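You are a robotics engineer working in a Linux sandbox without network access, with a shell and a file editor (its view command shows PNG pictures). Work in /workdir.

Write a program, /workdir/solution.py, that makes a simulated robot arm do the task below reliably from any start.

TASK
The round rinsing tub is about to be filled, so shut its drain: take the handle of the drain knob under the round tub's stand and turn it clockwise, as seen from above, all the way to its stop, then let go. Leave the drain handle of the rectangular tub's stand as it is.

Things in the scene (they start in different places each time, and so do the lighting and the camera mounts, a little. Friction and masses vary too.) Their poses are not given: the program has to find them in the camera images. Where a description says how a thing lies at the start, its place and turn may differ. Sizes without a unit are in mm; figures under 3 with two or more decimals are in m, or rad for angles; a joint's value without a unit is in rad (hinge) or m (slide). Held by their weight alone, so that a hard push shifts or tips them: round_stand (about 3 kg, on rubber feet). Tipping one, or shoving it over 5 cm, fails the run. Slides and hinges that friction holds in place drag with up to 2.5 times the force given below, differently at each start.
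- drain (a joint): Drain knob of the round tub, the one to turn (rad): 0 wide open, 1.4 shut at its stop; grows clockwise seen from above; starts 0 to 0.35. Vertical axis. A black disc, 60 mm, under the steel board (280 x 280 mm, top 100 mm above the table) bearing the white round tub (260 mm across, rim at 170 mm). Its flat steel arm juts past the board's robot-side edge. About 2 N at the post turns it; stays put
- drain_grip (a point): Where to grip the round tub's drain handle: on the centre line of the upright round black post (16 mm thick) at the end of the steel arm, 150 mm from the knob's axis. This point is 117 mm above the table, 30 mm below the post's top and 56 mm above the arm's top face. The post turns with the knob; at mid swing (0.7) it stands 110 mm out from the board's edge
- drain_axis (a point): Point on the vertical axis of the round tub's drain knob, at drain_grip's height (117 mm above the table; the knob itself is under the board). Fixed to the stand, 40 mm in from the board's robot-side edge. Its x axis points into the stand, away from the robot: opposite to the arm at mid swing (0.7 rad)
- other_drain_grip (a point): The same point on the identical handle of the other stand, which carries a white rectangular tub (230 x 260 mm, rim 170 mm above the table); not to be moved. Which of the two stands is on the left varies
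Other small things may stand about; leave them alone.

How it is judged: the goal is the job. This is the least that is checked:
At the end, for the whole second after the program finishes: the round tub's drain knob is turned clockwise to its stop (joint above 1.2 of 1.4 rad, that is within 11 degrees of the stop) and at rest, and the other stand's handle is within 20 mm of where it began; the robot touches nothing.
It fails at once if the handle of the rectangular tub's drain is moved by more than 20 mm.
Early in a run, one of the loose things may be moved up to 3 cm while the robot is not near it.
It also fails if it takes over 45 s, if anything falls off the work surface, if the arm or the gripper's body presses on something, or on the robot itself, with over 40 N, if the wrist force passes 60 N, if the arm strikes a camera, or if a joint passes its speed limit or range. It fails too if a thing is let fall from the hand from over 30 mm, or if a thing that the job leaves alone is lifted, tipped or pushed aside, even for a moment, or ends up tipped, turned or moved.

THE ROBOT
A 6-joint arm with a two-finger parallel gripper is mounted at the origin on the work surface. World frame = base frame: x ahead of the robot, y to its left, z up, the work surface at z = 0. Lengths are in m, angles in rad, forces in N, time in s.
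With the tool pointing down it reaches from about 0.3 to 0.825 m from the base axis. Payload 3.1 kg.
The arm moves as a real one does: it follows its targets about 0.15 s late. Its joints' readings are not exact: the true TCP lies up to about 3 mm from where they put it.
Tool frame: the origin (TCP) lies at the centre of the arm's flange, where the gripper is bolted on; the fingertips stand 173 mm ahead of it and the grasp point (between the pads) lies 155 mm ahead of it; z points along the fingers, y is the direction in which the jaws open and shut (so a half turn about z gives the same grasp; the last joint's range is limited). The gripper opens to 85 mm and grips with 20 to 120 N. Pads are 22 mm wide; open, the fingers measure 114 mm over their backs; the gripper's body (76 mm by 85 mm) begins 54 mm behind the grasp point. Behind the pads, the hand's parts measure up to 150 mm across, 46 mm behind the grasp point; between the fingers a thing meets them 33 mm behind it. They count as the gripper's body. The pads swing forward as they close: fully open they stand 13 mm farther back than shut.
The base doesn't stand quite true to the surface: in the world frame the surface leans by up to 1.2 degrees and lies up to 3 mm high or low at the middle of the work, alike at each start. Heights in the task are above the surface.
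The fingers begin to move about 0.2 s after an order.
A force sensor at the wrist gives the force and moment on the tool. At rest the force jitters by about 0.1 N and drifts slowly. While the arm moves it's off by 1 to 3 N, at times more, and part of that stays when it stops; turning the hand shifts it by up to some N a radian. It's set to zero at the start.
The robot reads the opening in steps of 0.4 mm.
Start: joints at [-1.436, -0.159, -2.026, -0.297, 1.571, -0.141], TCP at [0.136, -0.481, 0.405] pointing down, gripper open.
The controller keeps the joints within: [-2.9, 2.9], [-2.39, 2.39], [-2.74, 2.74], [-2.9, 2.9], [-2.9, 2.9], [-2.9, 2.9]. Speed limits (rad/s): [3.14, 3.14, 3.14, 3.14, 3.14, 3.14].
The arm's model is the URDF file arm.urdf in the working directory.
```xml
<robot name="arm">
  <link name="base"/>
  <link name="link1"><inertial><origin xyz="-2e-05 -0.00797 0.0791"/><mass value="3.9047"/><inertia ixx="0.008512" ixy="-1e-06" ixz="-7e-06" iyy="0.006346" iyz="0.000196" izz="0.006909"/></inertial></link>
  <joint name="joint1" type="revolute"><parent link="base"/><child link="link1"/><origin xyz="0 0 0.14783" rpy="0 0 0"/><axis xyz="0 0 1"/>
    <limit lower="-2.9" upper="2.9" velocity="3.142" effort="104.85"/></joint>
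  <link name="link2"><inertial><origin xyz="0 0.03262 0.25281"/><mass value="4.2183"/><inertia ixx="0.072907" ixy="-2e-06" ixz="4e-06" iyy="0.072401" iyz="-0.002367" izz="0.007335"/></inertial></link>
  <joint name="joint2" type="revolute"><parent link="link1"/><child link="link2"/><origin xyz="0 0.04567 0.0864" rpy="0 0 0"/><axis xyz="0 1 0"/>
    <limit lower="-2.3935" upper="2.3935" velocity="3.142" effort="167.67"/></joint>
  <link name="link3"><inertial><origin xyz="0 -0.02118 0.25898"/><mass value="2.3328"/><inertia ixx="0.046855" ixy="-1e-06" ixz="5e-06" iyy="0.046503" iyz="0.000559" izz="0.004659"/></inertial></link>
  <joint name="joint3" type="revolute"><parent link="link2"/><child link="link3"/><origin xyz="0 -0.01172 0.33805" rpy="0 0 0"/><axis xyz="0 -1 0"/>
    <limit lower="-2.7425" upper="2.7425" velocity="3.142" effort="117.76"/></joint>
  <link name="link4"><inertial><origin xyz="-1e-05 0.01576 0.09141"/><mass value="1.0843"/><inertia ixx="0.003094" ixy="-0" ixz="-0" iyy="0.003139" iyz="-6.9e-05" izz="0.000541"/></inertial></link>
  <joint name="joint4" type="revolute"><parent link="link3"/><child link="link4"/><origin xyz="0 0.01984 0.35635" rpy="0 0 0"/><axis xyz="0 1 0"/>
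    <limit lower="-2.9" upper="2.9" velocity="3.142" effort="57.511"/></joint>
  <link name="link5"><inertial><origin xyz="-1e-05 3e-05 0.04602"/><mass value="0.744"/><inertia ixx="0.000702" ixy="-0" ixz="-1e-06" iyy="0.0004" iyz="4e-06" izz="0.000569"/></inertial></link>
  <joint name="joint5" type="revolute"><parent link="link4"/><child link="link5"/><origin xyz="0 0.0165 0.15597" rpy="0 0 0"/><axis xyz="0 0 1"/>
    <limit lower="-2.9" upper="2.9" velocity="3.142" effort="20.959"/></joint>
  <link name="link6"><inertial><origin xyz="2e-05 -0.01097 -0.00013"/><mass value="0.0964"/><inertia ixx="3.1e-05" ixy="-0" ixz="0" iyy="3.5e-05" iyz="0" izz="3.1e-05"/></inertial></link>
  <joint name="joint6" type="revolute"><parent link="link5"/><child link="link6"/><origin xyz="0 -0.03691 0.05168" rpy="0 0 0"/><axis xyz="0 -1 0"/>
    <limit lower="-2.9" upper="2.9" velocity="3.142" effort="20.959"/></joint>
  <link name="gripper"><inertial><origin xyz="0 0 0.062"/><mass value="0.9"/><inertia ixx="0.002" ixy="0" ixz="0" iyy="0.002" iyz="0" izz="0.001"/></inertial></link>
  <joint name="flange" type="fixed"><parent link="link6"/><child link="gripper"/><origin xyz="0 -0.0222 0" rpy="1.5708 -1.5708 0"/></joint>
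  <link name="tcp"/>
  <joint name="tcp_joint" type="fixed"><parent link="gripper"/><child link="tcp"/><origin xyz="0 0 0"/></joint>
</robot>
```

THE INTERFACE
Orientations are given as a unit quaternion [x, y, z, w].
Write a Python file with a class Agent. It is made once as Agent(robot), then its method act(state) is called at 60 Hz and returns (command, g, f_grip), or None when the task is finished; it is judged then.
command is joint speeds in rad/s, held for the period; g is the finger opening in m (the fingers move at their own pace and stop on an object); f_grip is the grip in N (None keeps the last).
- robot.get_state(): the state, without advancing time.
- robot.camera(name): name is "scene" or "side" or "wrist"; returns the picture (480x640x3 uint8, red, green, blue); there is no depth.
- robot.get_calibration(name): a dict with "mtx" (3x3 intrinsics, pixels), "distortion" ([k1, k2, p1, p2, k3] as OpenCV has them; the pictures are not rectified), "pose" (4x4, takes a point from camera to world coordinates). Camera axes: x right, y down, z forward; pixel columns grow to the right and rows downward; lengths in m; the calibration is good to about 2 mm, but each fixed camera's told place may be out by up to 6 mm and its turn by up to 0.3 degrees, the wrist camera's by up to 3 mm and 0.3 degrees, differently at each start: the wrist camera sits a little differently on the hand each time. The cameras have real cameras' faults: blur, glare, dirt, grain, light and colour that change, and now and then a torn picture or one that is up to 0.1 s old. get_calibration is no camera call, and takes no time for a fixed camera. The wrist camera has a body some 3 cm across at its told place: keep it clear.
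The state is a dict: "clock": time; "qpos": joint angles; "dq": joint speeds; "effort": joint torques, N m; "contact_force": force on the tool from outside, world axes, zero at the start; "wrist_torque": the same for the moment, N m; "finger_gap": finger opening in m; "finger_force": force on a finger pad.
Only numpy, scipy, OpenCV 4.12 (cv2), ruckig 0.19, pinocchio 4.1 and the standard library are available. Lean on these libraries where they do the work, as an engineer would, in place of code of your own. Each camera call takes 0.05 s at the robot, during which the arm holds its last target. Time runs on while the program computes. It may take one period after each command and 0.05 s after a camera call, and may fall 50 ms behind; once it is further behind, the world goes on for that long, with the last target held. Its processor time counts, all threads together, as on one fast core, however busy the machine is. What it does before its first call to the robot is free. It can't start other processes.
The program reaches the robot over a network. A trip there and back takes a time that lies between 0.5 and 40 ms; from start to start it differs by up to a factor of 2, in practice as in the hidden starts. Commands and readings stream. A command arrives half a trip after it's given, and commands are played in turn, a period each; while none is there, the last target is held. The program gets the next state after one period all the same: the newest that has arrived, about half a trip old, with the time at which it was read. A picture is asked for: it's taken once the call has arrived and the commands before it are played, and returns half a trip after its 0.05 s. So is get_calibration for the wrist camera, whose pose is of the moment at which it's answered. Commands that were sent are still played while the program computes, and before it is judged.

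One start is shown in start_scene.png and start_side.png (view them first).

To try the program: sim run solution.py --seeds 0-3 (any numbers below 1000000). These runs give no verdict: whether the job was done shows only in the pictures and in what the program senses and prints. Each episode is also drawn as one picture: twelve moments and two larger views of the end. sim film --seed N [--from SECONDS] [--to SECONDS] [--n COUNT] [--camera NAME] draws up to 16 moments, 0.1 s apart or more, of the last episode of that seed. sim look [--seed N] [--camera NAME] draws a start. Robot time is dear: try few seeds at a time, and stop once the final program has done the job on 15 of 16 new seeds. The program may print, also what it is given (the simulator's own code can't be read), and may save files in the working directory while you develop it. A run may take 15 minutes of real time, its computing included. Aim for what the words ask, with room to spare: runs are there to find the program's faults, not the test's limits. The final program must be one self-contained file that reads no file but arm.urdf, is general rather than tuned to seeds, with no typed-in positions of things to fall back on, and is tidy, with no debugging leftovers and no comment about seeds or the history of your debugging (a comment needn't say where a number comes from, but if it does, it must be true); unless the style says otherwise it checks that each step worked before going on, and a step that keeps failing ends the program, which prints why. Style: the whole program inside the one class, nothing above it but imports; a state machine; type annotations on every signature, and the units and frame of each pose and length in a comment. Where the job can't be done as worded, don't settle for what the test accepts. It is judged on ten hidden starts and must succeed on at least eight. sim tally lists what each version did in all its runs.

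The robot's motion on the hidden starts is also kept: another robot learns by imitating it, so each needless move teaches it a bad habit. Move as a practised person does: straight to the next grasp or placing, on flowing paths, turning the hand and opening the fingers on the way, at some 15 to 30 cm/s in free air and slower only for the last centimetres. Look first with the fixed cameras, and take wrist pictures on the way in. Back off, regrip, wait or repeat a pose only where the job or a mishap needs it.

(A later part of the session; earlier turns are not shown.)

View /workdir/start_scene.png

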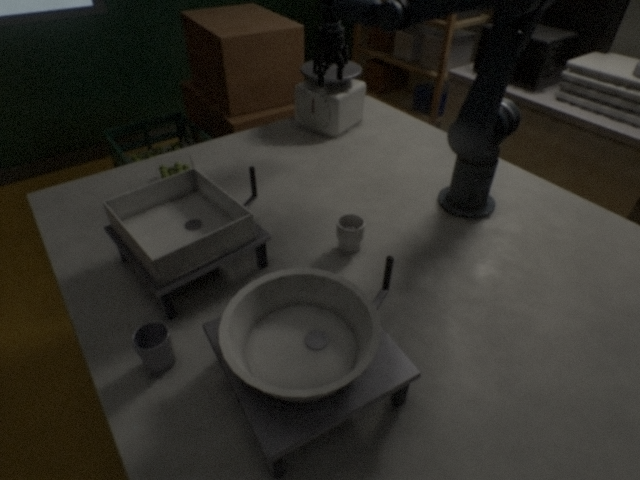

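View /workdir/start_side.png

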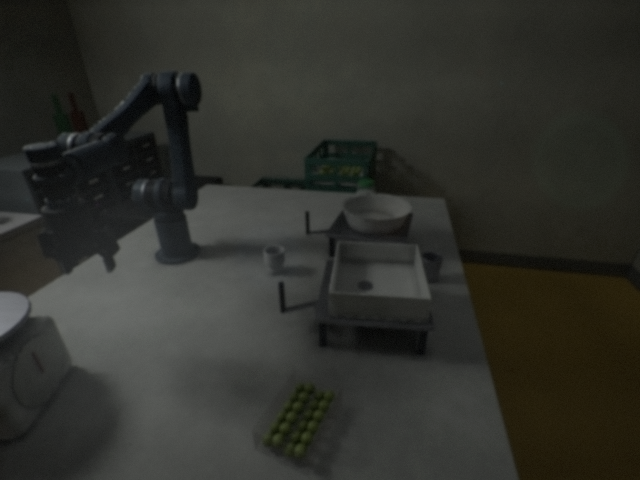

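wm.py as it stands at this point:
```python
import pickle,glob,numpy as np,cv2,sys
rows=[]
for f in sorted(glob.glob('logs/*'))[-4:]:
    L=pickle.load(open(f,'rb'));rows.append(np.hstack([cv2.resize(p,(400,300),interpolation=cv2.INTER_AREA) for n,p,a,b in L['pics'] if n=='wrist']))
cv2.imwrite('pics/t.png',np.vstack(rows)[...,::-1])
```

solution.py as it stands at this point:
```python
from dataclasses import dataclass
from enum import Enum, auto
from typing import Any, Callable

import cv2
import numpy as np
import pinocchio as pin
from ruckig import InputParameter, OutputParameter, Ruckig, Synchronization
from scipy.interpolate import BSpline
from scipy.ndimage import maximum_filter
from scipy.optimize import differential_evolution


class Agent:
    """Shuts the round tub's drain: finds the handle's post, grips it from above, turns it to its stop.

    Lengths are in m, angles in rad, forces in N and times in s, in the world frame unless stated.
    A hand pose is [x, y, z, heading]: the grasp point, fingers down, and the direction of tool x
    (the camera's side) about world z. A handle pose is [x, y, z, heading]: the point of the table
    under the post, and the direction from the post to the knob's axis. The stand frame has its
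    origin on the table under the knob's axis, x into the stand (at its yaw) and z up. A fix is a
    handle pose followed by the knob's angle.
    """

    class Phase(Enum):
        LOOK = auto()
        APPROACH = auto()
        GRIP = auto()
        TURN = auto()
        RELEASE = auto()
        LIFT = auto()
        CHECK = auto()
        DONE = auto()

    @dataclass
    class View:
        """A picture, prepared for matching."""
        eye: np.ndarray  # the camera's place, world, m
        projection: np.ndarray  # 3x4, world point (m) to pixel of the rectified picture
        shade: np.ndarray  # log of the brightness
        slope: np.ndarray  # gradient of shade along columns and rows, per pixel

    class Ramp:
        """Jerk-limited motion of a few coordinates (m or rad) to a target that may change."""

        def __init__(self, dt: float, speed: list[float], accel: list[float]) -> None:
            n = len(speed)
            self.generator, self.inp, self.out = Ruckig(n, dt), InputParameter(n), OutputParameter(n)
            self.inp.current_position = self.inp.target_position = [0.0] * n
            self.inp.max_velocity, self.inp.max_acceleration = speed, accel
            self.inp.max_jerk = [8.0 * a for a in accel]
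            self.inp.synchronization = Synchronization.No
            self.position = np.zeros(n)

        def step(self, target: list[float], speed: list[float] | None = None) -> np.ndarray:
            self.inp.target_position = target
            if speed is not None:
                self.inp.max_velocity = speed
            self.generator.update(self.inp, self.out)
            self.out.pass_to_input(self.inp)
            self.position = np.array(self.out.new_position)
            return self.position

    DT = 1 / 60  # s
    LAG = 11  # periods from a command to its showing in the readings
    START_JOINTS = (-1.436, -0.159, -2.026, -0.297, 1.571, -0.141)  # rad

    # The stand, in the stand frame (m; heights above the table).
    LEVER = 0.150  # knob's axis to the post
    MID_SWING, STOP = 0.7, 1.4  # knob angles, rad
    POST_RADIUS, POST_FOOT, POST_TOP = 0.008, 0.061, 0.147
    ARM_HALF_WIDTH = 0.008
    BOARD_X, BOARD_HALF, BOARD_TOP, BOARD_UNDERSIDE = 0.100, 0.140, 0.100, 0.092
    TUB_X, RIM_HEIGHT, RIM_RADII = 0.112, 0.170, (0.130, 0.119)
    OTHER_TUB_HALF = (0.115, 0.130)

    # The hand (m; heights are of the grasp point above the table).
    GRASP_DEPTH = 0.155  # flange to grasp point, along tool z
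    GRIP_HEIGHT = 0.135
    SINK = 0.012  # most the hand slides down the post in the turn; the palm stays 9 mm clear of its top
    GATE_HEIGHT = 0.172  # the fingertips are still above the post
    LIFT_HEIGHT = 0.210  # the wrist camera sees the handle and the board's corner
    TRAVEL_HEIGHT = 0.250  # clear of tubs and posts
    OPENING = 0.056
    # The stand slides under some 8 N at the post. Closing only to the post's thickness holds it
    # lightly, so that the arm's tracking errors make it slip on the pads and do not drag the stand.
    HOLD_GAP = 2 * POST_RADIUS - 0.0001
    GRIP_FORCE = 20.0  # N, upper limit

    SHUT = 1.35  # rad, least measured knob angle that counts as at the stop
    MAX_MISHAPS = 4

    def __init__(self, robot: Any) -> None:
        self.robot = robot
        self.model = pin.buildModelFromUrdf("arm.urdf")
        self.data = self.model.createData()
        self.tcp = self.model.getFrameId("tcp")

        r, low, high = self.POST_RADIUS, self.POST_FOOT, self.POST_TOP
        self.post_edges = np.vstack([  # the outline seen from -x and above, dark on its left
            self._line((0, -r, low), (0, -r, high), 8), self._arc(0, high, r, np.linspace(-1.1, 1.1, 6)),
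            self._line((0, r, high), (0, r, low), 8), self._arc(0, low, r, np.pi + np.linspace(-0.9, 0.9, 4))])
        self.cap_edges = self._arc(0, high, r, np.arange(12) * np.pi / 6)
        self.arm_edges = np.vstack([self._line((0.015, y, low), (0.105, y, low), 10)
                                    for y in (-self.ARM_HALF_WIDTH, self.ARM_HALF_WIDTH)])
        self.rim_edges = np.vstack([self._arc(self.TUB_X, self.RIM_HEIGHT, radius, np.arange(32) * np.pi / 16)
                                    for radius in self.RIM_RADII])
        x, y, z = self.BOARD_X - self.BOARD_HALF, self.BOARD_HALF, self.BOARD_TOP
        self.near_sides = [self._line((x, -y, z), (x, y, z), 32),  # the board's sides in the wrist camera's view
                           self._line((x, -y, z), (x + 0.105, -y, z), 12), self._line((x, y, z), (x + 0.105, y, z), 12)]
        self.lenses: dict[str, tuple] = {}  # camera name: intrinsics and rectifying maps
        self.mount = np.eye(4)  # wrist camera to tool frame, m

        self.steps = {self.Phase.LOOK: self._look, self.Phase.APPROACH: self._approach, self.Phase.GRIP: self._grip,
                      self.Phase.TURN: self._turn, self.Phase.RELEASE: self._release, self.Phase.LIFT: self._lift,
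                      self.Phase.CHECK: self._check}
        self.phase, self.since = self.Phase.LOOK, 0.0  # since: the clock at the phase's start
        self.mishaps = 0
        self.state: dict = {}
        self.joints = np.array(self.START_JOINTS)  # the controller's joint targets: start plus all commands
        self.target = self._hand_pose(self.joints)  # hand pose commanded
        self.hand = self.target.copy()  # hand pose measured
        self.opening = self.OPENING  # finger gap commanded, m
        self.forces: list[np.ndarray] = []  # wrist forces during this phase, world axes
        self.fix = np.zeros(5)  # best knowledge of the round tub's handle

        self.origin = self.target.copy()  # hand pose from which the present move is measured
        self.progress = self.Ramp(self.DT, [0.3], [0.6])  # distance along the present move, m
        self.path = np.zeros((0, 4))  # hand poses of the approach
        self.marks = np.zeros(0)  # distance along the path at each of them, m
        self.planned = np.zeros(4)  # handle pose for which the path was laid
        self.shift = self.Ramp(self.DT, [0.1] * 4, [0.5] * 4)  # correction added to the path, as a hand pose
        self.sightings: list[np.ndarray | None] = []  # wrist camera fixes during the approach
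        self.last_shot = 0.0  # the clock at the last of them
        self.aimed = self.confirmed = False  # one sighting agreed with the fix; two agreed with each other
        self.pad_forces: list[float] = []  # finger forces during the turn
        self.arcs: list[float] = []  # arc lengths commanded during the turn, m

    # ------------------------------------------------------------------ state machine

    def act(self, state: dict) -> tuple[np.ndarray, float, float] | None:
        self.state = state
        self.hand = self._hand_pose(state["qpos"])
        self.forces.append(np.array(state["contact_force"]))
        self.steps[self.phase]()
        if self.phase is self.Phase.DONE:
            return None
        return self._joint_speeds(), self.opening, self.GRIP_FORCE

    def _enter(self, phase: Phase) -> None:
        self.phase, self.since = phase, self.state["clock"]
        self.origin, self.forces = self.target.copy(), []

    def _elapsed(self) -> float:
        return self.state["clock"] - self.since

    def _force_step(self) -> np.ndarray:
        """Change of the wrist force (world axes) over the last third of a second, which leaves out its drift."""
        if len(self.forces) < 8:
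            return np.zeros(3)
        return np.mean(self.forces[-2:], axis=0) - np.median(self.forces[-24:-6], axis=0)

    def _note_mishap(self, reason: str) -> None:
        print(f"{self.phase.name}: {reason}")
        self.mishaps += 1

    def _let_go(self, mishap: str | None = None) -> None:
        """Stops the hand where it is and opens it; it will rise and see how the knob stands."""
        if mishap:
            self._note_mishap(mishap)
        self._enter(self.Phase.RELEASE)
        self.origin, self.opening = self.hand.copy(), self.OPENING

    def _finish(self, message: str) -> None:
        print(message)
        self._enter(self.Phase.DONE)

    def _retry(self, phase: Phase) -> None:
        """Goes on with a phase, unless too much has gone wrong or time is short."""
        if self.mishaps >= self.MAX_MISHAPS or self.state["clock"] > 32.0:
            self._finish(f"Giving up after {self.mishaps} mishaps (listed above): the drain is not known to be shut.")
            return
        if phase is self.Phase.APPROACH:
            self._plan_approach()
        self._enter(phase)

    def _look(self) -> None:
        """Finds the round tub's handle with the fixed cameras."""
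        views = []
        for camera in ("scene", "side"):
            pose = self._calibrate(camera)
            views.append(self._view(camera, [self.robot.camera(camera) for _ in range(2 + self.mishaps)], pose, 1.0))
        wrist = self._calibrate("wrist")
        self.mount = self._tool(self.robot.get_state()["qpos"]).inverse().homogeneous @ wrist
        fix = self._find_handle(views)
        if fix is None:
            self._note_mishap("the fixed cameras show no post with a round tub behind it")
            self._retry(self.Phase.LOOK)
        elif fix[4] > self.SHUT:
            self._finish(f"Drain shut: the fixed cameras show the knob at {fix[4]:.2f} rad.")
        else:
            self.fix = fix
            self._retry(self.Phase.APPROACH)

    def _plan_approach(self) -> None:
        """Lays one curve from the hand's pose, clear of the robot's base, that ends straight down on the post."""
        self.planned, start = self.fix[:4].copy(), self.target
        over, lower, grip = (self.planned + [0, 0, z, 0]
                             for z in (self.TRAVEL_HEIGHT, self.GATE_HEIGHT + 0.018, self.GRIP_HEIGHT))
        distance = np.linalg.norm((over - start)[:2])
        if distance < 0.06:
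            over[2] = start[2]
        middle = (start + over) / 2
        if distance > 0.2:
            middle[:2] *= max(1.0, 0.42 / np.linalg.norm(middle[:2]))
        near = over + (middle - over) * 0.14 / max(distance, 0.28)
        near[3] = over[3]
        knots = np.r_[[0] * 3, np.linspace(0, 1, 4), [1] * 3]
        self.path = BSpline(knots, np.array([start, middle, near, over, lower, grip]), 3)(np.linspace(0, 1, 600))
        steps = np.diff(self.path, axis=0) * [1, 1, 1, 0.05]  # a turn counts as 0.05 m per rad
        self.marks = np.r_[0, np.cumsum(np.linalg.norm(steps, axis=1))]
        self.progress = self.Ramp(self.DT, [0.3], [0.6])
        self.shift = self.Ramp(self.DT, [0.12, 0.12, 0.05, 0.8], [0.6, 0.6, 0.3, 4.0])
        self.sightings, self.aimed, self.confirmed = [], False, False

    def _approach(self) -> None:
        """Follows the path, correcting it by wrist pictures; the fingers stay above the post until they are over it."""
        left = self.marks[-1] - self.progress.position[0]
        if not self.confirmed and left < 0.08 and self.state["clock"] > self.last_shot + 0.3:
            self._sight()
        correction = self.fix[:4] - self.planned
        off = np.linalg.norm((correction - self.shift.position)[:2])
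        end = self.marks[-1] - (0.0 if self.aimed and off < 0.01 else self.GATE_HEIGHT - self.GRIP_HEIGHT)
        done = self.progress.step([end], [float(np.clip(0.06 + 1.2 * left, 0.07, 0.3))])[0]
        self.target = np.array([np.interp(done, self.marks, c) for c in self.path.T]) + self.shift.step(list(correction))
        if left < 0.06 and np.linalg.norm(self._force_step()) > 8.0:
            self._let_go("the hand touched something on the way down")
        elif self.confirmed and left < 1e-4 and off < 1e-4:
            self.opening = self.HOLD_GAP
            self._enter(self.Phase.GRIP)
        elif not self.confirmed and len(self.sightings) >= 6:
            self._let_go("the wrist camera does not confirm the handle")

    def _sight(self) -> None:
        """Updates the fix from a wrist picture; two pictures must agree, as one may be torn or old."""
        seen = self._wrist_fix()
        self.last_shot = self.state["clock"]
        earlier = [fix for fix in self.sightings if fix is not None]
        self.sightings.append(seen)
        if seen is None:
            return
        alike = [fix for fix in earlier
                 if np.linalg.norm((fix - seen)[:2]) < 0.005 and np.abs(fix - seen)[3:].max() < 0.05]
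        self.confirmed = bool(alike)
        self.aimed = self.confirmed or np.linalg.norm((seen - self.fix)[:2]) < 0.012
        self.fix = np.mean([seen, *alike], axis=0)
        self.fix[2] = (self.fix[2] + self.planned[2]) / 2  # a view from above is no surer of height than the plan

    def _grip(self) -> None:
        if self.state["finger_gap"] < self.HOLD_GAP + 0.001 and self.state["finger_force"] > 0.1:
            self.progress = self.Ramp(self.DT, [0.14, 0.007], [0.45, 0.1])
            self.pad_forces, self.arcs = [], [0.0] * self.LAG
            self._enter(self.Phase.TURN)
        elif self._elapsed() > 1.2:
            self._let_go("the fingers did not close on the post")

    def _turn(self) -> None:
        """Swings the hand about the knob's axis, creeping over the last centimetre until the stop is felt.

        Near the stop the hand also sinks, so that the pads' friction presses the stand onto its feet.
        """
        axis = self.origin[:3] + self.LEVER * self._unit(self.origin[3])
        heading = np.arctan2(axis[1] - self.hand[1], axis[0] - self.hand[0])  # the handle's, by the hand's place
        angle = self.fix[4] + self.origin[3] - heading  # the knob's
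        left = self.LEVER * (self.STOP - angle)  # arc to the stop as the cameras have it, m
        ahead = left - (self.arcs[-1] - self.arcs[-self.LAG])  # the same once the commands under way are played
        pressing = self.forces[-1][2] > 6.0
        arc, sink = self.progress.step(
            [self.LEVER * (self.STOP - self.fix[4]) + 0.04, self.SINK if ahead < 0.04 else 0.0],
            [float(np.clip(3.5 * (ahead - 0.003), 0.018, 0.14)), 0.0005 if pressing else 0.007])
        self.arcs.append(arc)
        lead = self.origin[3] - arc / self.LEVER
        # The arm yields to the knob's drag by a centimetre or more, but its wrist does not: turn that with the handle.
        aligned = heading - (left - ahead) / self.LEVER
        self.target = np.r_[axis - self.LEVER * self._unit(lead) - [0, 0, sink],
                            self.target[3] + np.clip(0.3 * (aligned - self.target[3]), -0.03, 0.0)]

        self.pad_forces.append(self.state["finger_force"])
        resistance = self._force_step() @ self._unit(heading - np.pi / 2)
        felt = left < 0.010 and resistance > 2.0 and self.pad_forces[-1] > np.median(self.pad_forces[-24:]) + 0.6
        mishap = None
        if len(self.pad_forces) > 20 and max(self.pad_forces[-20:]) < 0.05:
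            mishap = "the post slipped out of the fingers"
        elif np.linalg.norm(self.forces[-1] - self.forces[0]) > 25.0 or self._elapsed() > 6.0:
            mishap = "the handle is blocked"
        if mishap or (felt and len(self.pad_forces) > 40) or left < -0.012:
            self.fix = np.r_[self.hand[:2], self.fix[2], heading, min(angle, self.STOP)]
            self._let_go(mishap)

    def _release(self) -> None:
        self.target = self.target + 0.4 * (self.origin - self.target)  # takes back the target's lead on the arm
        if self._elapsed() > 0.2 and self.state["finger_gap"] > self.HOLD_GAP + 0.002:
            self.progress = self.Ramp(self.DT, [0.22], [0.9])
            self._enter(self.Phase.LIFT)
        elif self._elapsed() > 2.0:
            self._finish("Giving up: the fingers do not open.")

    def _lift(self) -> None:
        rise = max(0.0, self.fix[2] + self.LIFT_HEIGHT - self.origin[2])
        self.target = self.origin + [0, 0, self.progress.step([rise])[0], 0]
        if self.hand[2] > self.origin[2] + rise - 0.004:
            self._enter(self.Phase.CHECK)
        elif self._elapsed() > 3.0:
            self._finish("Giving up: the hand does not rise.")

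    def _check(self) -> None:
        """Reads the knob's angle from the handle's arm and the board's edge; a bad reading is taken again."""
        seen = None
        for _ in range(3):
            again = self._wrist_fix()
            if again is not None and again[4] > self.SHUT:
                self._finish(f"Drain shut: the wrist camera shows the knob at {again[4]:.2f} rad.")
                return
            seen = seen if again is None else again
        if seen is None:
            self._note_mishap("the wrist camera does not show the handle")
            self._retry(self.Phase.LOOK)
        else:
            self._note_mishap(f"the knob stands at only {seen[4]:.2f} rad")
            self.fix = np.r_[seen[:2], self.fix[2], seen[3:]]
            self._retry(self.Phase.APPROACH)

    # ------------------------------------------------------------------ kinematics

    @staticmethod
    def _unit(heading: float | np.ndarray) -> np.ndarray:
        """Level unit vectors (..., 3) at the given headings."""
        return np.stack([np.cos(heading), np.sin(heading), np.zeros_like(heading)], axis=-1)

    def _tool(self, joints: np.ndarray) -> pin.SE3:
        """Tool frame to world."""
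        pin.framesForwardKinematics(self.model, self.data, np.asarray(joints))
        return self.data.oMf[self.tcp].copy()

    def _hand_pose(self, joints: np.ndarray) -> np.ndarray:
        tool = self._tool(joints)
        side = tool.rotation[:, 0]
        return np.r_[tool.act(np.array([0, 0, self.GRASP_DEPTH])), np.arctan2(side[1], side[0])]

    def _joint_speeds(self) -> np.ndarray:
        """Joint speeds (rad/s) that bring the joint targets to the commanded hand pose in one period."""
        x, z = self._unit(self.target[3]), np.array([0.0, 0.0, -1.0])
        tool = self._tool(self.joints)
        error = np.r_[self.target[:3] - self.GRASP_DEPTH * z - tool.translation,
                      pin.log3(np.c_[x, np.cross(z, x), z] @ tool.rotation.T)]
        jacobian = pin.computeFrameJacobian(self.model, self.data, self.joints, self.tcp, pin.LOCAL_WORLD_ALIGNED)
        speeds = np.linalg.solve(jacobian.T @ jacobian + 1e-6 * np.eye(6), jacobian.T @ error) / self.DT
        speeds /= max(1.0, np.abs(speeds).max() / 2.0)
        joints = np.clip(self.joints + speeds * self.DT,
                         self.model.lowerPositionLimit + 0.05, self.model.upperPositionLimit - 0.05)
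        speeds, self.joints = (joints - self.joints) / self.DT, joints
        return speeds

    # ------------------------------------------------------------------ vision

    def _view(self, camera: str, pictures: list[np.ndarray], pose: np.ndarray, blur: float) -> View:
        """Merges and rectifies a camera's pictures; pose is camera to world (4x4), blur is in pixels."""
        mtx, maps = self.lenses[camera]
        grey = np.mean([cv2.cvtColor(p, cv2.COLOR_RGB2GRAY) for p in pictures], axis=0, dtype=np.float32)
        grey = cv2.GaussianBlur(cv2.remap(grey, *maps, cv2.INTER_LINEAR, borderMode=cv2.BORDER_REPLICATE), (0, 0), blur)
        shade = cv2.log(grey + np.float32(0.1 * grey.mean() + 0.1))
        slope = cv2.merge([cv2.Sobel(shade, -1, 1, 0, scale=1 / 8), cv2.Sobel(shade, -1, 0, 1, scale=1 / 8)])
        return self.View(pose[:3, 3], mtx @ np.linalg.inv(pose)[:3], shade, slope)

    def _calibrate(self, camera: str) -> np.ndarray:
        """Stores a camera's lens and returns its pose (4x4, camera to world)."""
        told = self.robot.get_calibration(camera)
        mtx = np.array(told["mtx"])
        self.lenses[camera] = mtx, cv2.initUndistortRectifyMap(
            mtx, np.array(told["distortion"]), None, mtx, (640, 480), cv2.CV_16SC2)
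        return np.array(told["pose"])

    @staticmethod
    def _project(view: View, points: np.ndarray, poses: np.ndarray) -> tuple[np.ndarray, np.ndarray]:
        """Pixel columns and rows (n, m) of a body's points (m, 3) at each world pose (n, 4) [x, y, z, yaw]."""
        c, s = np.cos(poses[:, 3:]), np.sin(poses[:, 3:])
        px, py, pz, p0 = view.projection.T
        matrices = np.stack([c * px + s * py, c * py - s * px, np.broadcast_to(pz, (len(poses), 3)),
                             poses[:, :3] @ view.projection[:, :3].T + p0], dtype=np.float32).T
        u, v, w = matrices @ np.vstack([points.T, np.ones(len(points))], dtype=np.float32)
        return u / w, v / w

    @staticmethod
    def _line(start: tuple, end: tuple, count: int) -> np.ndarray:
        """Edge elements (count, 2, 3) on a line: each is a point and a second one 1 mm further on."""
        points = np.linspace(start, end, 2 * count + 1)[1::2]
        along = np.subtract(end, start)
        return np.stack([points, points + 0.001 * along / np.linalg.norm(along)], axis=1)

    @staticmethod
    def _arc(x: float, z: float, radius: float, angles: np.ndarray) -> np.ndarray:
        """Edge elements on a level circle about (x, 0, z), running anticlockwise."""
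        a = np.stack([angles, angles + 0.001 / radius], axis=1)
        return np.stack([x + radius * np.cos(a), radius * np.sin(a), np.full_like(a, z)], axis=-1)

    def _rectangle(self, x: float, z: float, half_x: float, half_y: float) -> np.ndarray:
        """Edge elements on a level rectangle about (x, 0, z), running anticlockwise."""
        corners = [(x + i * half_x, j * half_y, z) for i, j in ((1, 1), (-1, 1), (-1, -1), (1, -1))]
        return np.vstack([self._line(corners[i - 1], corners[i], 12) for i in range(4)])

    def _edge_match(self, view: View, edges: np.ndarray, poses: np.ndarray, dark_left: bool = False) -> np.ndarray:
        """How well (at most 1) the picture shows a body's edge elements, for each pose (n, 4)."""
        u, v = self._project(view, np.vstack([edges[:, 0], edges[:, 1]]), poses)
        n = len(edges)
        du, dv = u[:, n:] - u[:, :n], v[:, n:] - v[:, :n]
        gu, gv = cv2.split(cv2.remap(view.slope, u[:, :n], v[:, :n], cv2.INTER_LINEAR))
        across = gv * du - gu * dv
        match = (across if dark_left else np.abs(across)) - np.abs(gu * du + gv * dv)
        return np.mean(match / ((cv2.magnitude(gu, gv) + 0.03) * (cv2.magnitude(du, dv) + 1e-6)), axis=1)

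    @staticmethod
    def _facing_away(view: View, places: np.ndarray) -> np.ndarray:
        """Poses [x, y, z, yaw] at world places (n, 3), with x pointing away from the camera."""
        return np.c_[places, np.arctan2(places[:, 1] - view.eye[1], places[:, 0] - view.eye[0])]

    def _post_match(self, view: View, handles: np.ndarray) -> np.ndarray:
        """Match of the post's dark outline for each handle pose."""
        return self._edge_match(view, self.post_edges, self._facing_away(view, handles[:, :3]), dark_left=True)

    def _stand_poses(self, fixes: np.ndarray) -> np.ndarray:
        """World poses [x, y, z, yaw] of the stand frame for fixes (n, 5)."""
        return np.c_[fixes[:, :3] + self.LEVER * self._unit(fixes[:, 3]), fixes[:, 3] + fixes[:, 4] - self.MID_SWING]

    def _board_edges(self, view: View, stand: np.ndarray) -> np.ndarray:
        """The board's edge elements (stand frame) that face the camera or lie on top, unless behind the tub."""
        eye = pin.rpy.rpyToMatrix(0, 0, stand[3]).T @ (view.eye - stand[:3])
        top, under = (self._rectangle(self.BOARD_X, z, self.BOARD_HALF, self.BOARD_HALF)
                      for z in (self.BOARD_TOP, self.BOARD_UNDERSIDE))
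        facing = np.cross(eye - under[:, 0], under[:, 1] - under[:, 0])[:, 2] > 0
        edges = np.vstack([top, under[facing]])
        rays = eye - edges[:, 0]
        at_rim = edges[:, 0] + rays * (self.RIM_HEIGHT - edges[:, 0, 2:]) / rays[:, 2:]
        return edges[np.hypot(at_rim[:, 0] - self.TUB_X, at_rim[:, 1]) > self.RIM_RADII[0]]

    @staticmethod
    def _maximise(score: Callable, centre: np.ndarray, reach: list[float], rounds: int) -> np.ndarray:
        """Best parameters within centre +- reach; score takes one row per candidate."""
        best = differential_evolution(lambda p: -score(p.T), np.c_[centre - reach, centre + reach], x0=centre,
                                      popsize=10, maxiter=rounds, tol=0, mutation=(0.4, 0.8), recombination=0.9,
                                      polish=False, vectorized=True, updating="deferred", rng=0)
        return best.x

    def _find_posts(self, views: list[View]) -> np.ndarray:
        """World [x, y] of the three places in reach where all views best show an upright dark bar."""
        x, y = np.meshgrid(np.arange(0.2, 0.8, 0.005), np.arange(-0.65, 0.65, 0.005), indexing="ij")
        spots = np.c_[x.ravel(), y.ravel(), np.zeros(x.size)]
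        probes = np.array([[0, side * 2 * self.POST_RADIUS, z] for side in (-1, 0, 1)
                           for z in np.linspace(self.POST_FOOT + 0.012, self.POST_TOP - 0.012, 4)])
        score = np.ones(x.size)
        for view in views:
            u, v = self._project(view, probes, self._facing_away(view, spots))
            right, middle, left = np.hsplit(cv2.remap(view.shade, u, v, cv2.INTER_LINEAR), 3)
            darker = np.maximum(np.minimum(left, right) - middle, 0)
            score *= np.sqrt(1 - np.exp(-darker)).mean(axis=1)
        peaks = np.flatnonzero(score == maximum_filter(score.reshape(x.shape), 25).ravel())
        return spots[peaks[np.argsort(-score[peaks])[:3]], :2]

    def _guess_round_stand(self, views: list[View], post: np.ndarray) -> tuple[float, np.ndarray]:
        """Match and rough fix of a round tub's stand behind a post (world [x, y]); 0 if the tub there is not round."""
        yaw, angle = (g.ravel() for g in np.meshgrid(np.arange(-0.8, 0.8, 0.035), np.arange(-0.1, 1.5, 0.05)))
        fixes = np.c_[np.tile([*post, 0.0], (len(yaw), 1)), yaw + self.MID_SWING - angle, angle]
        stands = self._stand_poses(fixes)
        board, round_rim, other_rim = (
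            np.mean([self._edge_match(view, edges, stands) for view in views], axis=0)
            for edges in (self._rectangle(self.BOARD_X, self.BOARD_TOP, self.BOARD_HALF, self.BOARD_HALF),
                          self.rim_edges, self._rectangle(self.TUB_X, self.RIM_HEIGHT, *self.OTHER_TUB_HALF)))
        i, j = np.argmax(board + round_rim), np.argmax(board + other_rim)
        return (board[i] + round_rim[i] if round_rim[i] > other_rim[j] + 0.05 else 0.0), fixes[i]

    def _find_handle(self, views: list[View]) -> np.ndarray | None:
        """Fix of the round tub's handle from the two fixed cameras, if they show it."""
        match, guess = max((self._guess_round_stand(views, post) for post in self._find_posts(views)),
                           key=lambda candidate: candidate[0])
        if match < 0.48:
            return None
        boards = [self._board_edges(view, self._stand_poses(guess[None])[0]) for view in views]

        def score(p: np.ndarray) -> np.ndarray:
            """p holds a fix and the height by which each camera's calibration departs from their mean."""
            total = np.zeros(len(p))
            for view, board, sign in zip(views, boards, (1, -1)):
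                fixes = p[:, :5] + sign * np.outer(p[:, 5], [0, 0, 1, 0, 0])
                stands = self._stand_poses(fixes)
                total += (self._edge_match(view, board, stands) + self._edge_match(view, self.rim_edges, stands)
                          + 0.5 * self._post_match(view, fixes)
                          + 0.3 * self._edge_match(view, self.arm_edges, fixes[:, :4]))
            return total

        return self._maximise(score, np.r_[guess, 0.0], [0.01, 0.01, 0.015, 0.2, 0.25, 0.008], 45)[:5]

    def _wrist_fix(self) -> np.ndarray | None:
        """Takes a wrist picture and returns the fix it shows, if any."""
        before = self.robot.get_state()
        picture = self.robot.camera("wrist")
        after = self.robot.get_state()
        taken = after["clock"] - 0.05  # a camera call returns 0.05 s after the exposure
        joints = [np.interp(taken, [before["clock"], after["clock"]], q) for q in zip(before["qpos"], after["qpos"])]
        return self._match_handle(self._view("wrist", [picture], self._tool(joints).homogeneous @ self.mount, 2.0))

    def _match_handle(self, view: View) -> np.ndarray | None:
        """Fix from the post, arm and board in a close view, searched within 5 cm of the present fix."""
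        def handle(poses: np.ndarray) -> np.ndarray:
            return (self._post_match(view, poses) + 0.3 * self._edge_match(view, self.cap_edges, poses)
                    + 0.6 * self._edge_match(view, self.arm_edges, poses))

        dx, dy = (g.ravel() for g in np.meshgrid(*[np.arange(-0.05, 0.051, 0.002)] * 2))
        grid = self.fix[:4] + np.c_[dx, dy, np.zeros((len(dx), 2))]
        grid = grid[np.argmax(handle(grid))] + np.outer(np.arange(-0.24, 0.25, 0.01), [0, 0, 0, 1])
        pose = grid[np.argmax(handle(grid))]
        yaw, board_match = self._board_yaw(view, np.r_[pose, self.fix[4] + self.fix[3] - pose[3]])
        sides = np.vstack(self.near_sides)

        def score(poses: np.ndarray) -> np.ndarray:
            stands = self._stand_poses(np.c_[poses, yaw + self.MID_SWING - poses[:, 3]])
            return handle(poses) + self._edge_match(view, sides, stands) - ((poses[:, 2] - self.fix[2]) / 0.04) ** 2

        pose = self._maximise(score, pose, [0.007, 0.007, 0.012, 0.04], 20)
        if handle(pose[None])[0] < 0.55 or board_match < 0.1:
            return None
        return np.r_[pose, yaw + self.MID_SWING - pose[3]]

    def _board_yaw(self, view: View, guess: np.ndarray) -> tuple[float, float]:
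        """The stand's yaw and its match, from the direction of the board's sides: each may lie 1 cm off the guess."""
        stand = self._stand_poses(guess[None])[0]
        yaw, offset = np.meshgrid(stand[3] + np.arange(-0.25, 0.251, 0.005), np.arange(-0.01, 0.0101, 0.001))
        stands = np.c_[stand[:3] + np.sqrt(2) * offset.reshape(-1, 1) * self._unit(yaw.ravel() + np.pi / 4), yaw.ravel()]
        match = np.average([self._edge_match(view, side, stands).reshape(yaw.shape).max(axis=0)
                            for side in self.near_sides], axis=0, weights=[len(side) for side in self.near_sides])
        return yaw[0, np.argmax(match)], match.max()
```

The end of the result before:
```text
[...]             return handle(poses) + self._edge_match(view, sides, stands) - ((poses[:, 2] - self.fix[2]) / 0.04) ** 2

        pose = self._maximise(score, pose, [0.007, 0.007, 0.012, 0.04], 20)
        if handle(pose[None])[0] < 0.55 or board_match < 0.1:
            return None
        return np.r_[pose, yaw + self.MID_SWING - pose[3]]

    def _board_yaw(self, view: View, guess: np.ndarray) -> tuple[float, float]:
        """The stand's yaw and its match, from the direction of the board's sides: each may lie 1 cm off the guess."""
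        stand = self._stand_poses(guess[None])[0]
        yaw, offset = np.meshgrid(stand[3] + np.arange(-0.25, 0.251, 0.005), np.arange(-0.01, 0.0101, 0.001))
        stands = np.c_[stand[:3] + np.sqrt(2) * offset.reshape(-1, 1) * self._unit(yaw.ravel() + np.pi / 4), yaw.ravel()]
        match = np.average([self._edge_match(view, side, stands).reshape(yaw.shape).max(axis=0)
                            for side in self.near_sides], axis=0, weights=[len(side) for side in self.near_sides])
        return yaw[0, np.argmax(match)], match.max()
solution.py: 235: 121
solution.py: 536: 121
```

```bash
cd /workdir; python - <<'E'
s=open('solution.py').read()
def rep(a,b):
    global s
    assert a in s,a
    s=s.replace(a,b)
rep("_retry(","_proceed(")
rep("MAX_MISHAPS = 4","MAX_MISHAPS = 6")
rep("""        self.target = np.array([np.interp(done, self.marks, c) for c in self.path.T]) + self.shift.step(list(correction))
""","""        on_path = np.array([np.interp(done, self.marks, column) for column in self.path.T])
        self.target = on_path + self.shift.step(list(correction))
""")
rep("""        stands = np.c_[stand[:3] + np.sqrt(2) * offset.reshape(-1, 1) * self._unit(yaw.ravel() + np.pi / 4), yaw.ravel()]
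""","""        diagonal = np.sqrt(2) * self._unit(yaw.ravel() + np.pi / 4)  # moves every side by one unit
        stands = np.c_[stand[:3] + offset.reshape(-1, 1) * diagonal, yaw.ravel()]
""")
rep("    GRIP_HEIGHT = 0.135\n","    GRIP_HEIGHT = 0.135  # the pads cover the top 30 mm of the post\n")
rep("    OPENING = 0.056\n","    OPENING = 0.056  # finger gap on the way in and out\n")
rep("        lead = self.origin[3] - arc / self.LEVER\n","        lead = self.origin[3] - arc / self.LEVER  # the heading for which the hand's place is commanded\n")
open('solution.py','w').write(s)
E
sim run solution.py --seeds 100-107
```

```text
seed 100: ran (10.04 s, 0.12 s of it while the program computed)
  peaks (forces smoothed over 0.04 s; joint_speed as a share of its limit): {'wrist_N': 13.38, 'joint_speed': 0.36}
  printed:
    Drain shut: the wrist camera shows the knob at 1.38 rad.
seed 101: ran (9.28 s, 0.06 s of it while the program computed)
  peaks (forces smoothed over 0.04 s; joint_speed as a share of its limit): {'wrist_N': 12.95, 'joint_speed': 0.36}
  printed:
    Drain shut: the wrist camera shows the knob at 1.40 rad.
seed 102: ran (9.62 s, 0.06 s of it while the program computed)
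  peaks (forces smoothed over 0.04 s; joint_speed as a share of its limit): {'wrist_N': 15.72, 'joint_speed': 0.36}
  printed:
    Drain shut: the wrist camera shows the knob at 1.39 rad.
seed 103: ran (8.45 s, 0.08 s of it while the program computed)
  peaks (forces smoothed over 0.04 s; joint_speed as a share of its limit): {'wrist_N': 16.0, 'joint_speed': 0.63}
  printed:
    Drain shut: the wrist camera shows the knob at 1.41 rad.
seed 104: ran (9.82 s, 0.09 s of it while the program computed)
  peaks (forces smoothed over 0.04 s; joint_speed as a share of its limit): {'wrist_N': 15.11, 'joint_speed': 0.36}
  printed:
    Drain shut: the wrist camera shows the knob at 1.40 rad.
seed 105: ran (9.93 s, 0.12 s of it while the program computed)
  peaks (forces smoothed over 0.04 s; joint_speed as a share of its limit): {'wrist_N': 14.93, 'joint_speed': 0.36}
  printed:
    Drain shut: the wrist camera shows the knob at 1.40 rad.
seed 106: ran (9.04 s, 0.12 s of it while the program computed)
  peaks (forces smoothed over 0.04 s; joint_speed as a share of its limit): {'wrist_N': 18.6, 'joint_speed': 0.48}
  printed:
    Drain shut: the wrist camera shows the knob at 1.40 rad.
seed 107: ran (9.64 s, 0.15 s of it while the program computed)
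  peaks (forces smoothed over 0.04 s; joint_speed as a share of its limit): {'wrist_N': 13.79, 'joint_speed': 0.37}
  printed:
    Drain shut: the wrist camera shows the knob at 1.39 rad.
seed 100 drawn, picture: /workdir/pics/film_49_100.png
seed 101 drawn, picture: /workdir/pics/film_49_101.png
seed 102 drawn, picture: /workdir/pics/film_49_102.png
seed 103 drawn, picture: /workdir/pics/film_49_103.png
seed 104 drawn, picture: /workdir/pics/film_49_104.png
seed 105 drawn, picture: /workdir/pics/film_49_105.png
seed 106 drawn, picture: /workdir/pics/film_49_106.png
seed 107 drawn, picture: /workdir/pics/film_49_107.png
8 run
```

View /workdir/pics/film_49_103.png

```bash
cd /workdir; sim run solution.py --seeds 108-115 | grep -v drawn; python - <<'E'
import cv2,glob,numpy as np
T=[]
for s in range(100,116):
    im=cv2.imread(glob.glob(f'pics/film_*_{s}.png')[0]);a=im[:225,:300];b=im[450:675,900:1200]
    d=cv2.addWeighted(a,.5,b,.5,0);g=lambda x:cv2.cvtColor(x,cv2.COLOR_BGR2GRAY)
    t=cv2.resize(cv2.merge([g(b),g(b),g(a)]),(480,360),interpolation=cv2.INTER_CUBIC);cv2.putText(t,str(s),(400,340),0,.8,(0,255,255),2);T.append(t)
cv2.imwrite('pics/t.png',np.vstack([np.hstack(T[i:i+4]) for i in range(0,16,4)]))
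E
```

View /workdir/pics/t.png

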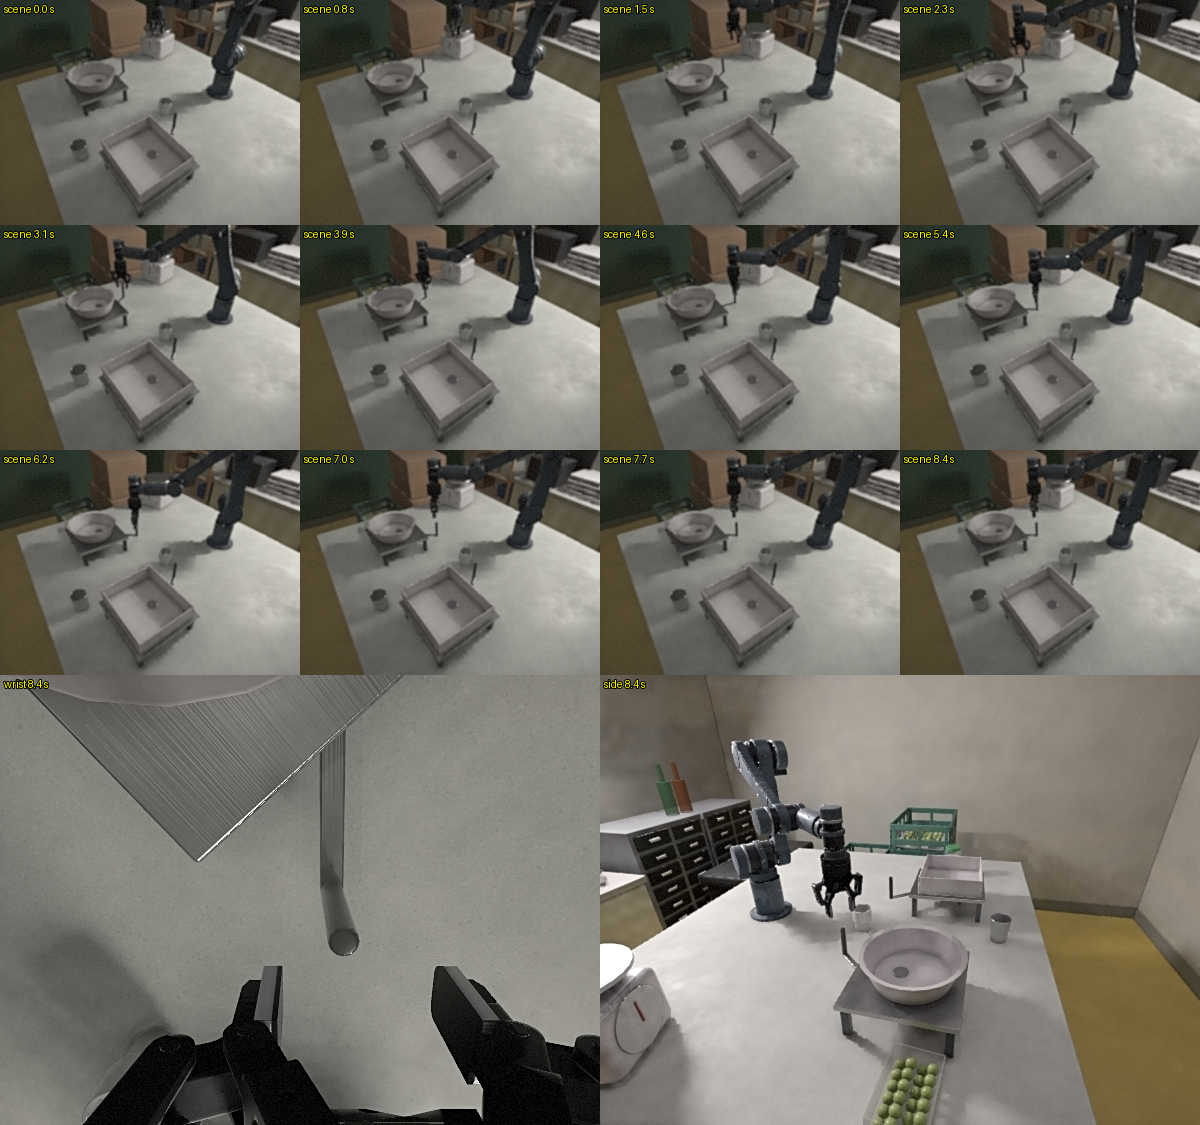

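```text
seed 108: ran (10.11 s, 0.07 s of it while the program computed)
  peaks (forces smoothed over 0.04 s; joint_speed as a share of its limit): {'wrist_N': 8.77, 'joint_speed': 0.36}
  printed:
    Drain shut: the wrist camera shows the knob at 1.41 rad.
seed 109: ran (9.0 s, 0.07 s of it while the program computed)
  peaks (forces smoothed over 0.04 s; joint_speed as a share of its limit): {'wrist_N': 20.03, 'joint_speed': 0.38}
  printed:
    Drain shut: the wrist camera shows the knob at 1.40 rad.
seed 110: ran (9.01 s, 0.11 s of it while the program computed)
  peaks (forces smoothed over 0.04 s; joint_speed as a share of its limit): {'wrist_N': 15.44, 'joint_speed': 0.38}
  printed:
    Drain shut: the wrist camera shows the knob at 1.40 rad.
seed 111: ran (9.59 s, 0.11 s of it while the program computed)
  peaks (forces smoothed over 0.04 s; joint_speed as a share of its limit): {'wrist_N': 23.38, 'joint_speed': 0.38}
  printed:
    Drain shut: the wrist camera shows the knob at 1.40 rad.
seed 112: ran (10.12 s, 0.09 s of it while the program computed)
  peaks (forces smoothed over 0.04 s; joint_speed as a share of its limit): {'wrist_N': 12.16, 'joint_speed': 0.36}
  printed:
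    Drain shut: the wrist camera shows the knob at 1.40 rad.
seed 113: ran (9.52 s, 0.12 s of it while the program computed)
  peaks (forces smoothed over 0.04 s; joint_speed as a share of its limit): {'wrist_N': 21.82, 'joint_speed': 0.37}
  printed:
    Drain shut: the wrist camera shows the knob at 1.41 rad.
seed 114: ran (8.67 s, 0.07 s of it while the program computed)
  peaks (forces smoothed over 0.04 s; joint_speed as a share of its limit): {'wrist_N': 17.68, 'joint_speed': 0.38}
  printed:
    Drain shut: the wrist camera shows the knob at 1.40 rad.
seed 115: ran (8.67 s, 0.12 s of it while the program computed)
  peaks (forces smoothed over 0.04 s; joint_speed as a share of its limit): {'wrist_N': 20.4, 'joint_speed': 0.59}
  printed:
    Drain shut: the wrist camera shows the knob at 1.40 rad.
8 run
```

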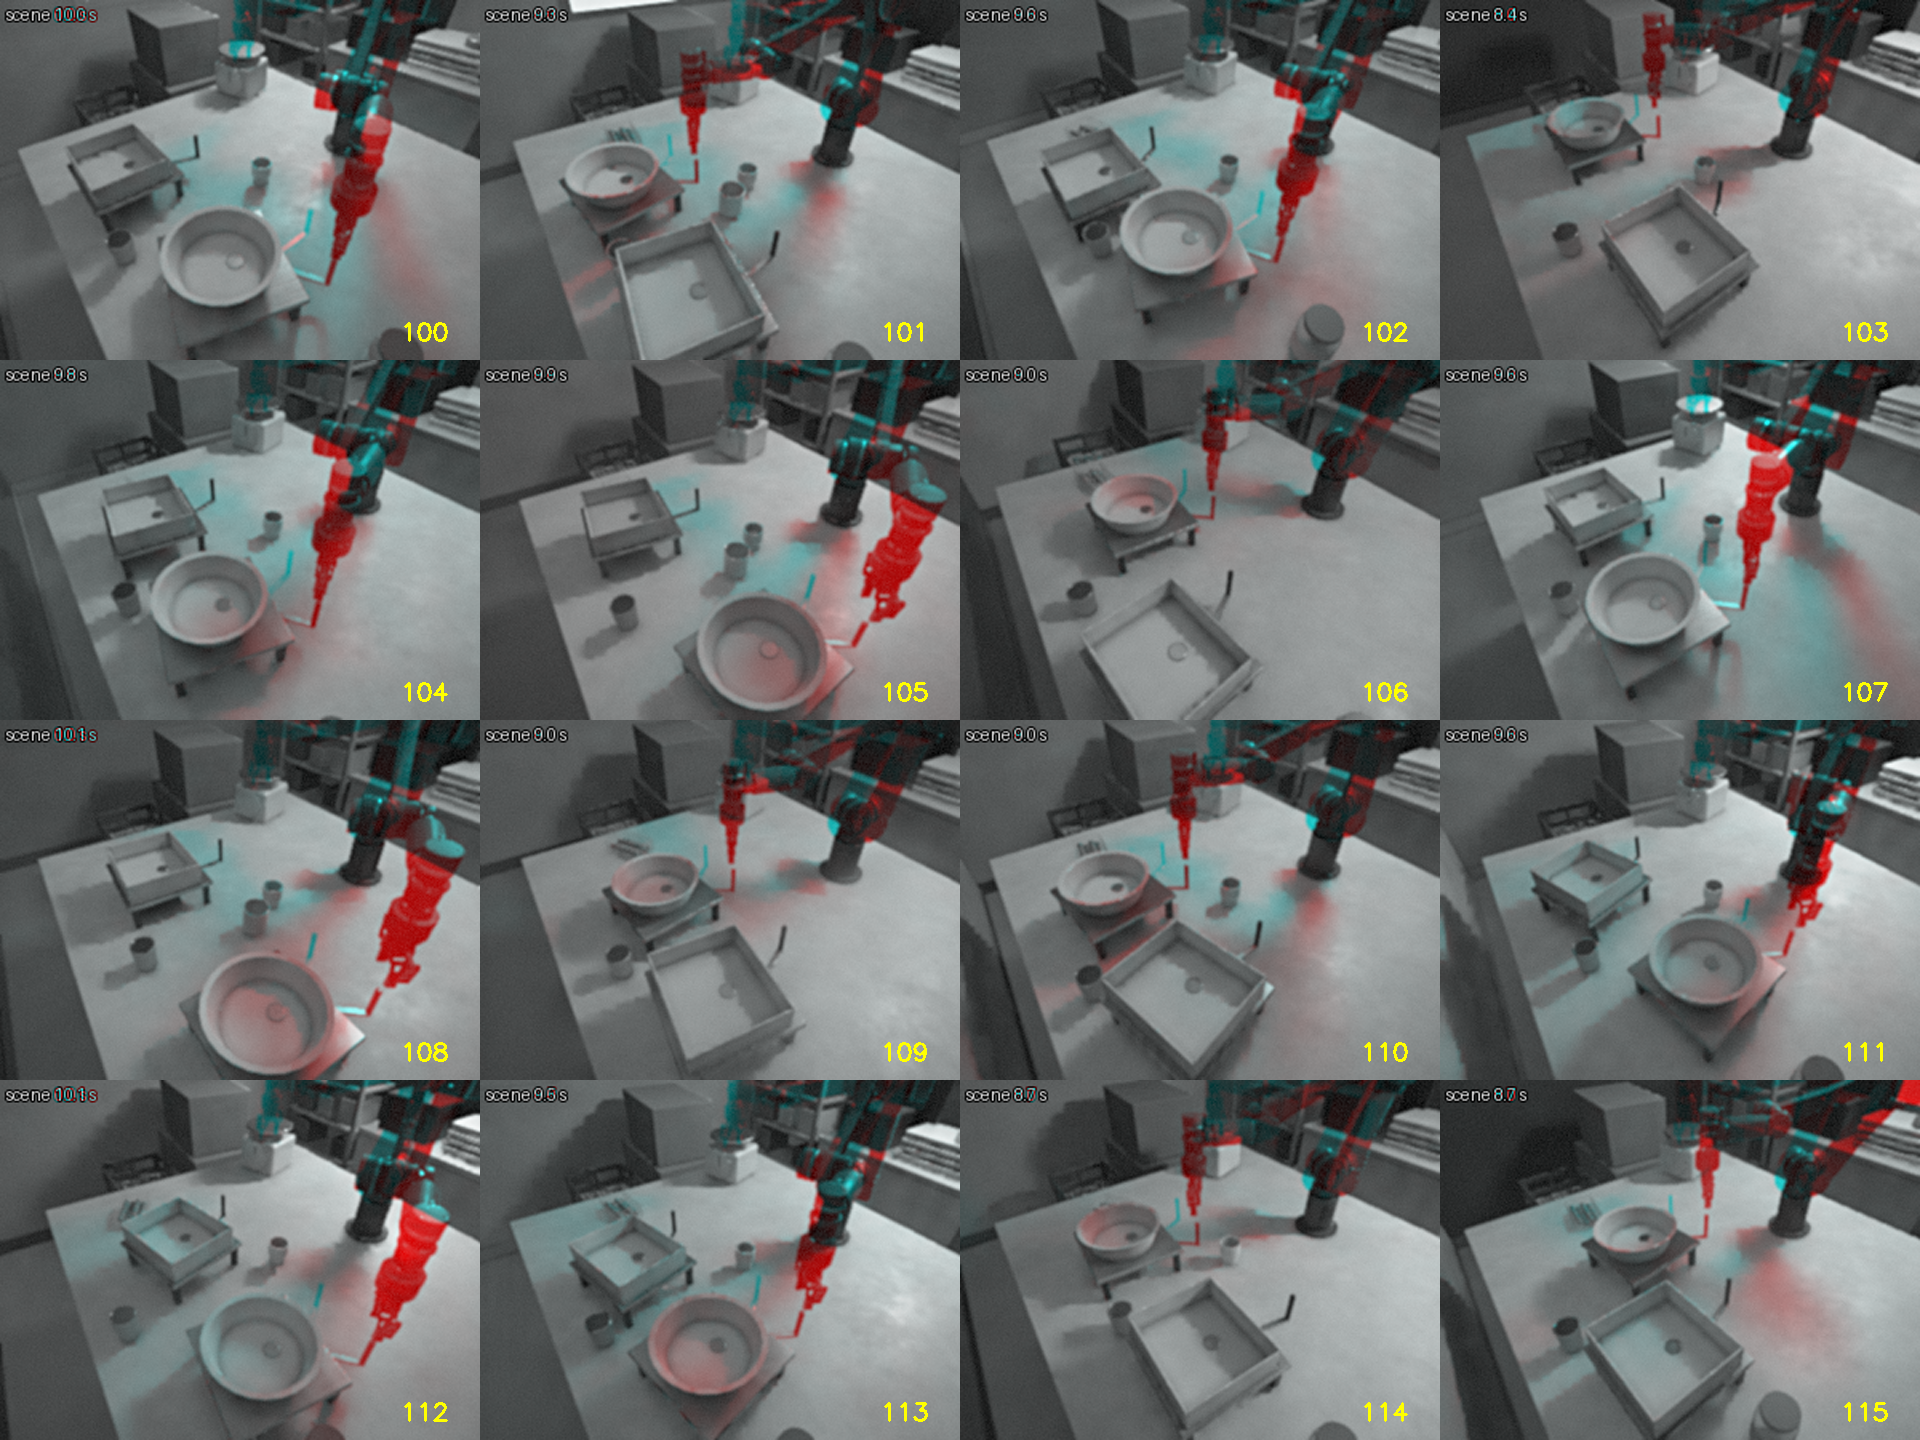

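```bash
cd /workdir; sim tally | tail -15; rm -rf data logs __pycache__ dev.py f1.py f2.py exp.py edit.py grab.py mont.py p?.py pl.py wm.py tail.txt; ls
```

```text
version 1, grab.py: 2 runs, on seeds 0-1; peak wrist force 1 N, highest fall 0 mm, largest shift of a thing to be left alone 0 mm
version 2, grab.py: 12 runs, on seeds 2-13; peak wrist force 1 N, highest fall 0 mm, largest shift of a thing to be left alone 0 mm
version 3, dev.py: 2 runs, on seeds 0-1; peak wrist force 3 N, highest fall 0 mm, largest shift of a thing to be left alone 0 mm
version 4, dev.py: 1 runs, on seeds 1; peak wrist force 2 N, highest fall 0 mm, largest shift of a thing to be left alone 0 mm
version 5, dev.py: 4 runs, on seeds 0-3; peak wrist force 18 N, highest fall 0 mm, largest shift of a thing to be left alone 0 mm
version 6, exp.py: 1 runs, on seeds 3; peak wrist force 11 N, highest fall 0 mm, largest shift of a thing to be left alone 0 mm
version 7, dev.py: 4 runs, on seeds 0-3; peak wrist force 12 N, highest fall 0 mm, largest shift of a thing to be left alone 0 mm
version 8, dev.py: 6 runs, on seeds 3,14-18; peak wrist force 14 N, highest fall 0 mm, largest shift of a thing to be left alone 0 mm
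version 9, dev.py: 6 runs, on seeds 14-16,18-20; peak wrist force 22 N, highest fall 0 mm, largest shift of a thing to be left alone 0 mm
version 10, f1.py: 1 runs, on seeds 21; peak wrist force 15 N, highest fall 0 mm, largest shift of a thing to be left alone 0 mm
version 11, f2.py: 2 runs, on seeds 19,22; peak wrist force 14 N, highest fall 0 mm, largest shift of a thing to be left alone 0 mm
version 12, solution.py as it stands: 16 runs, on seeds 100-115; peak wrist force 23 N, highest fall 0 mm, largest shift of a thing to be left alone 0 mm
arm.urdf
pics
solution.py
start_scene.png
start_side.png
```

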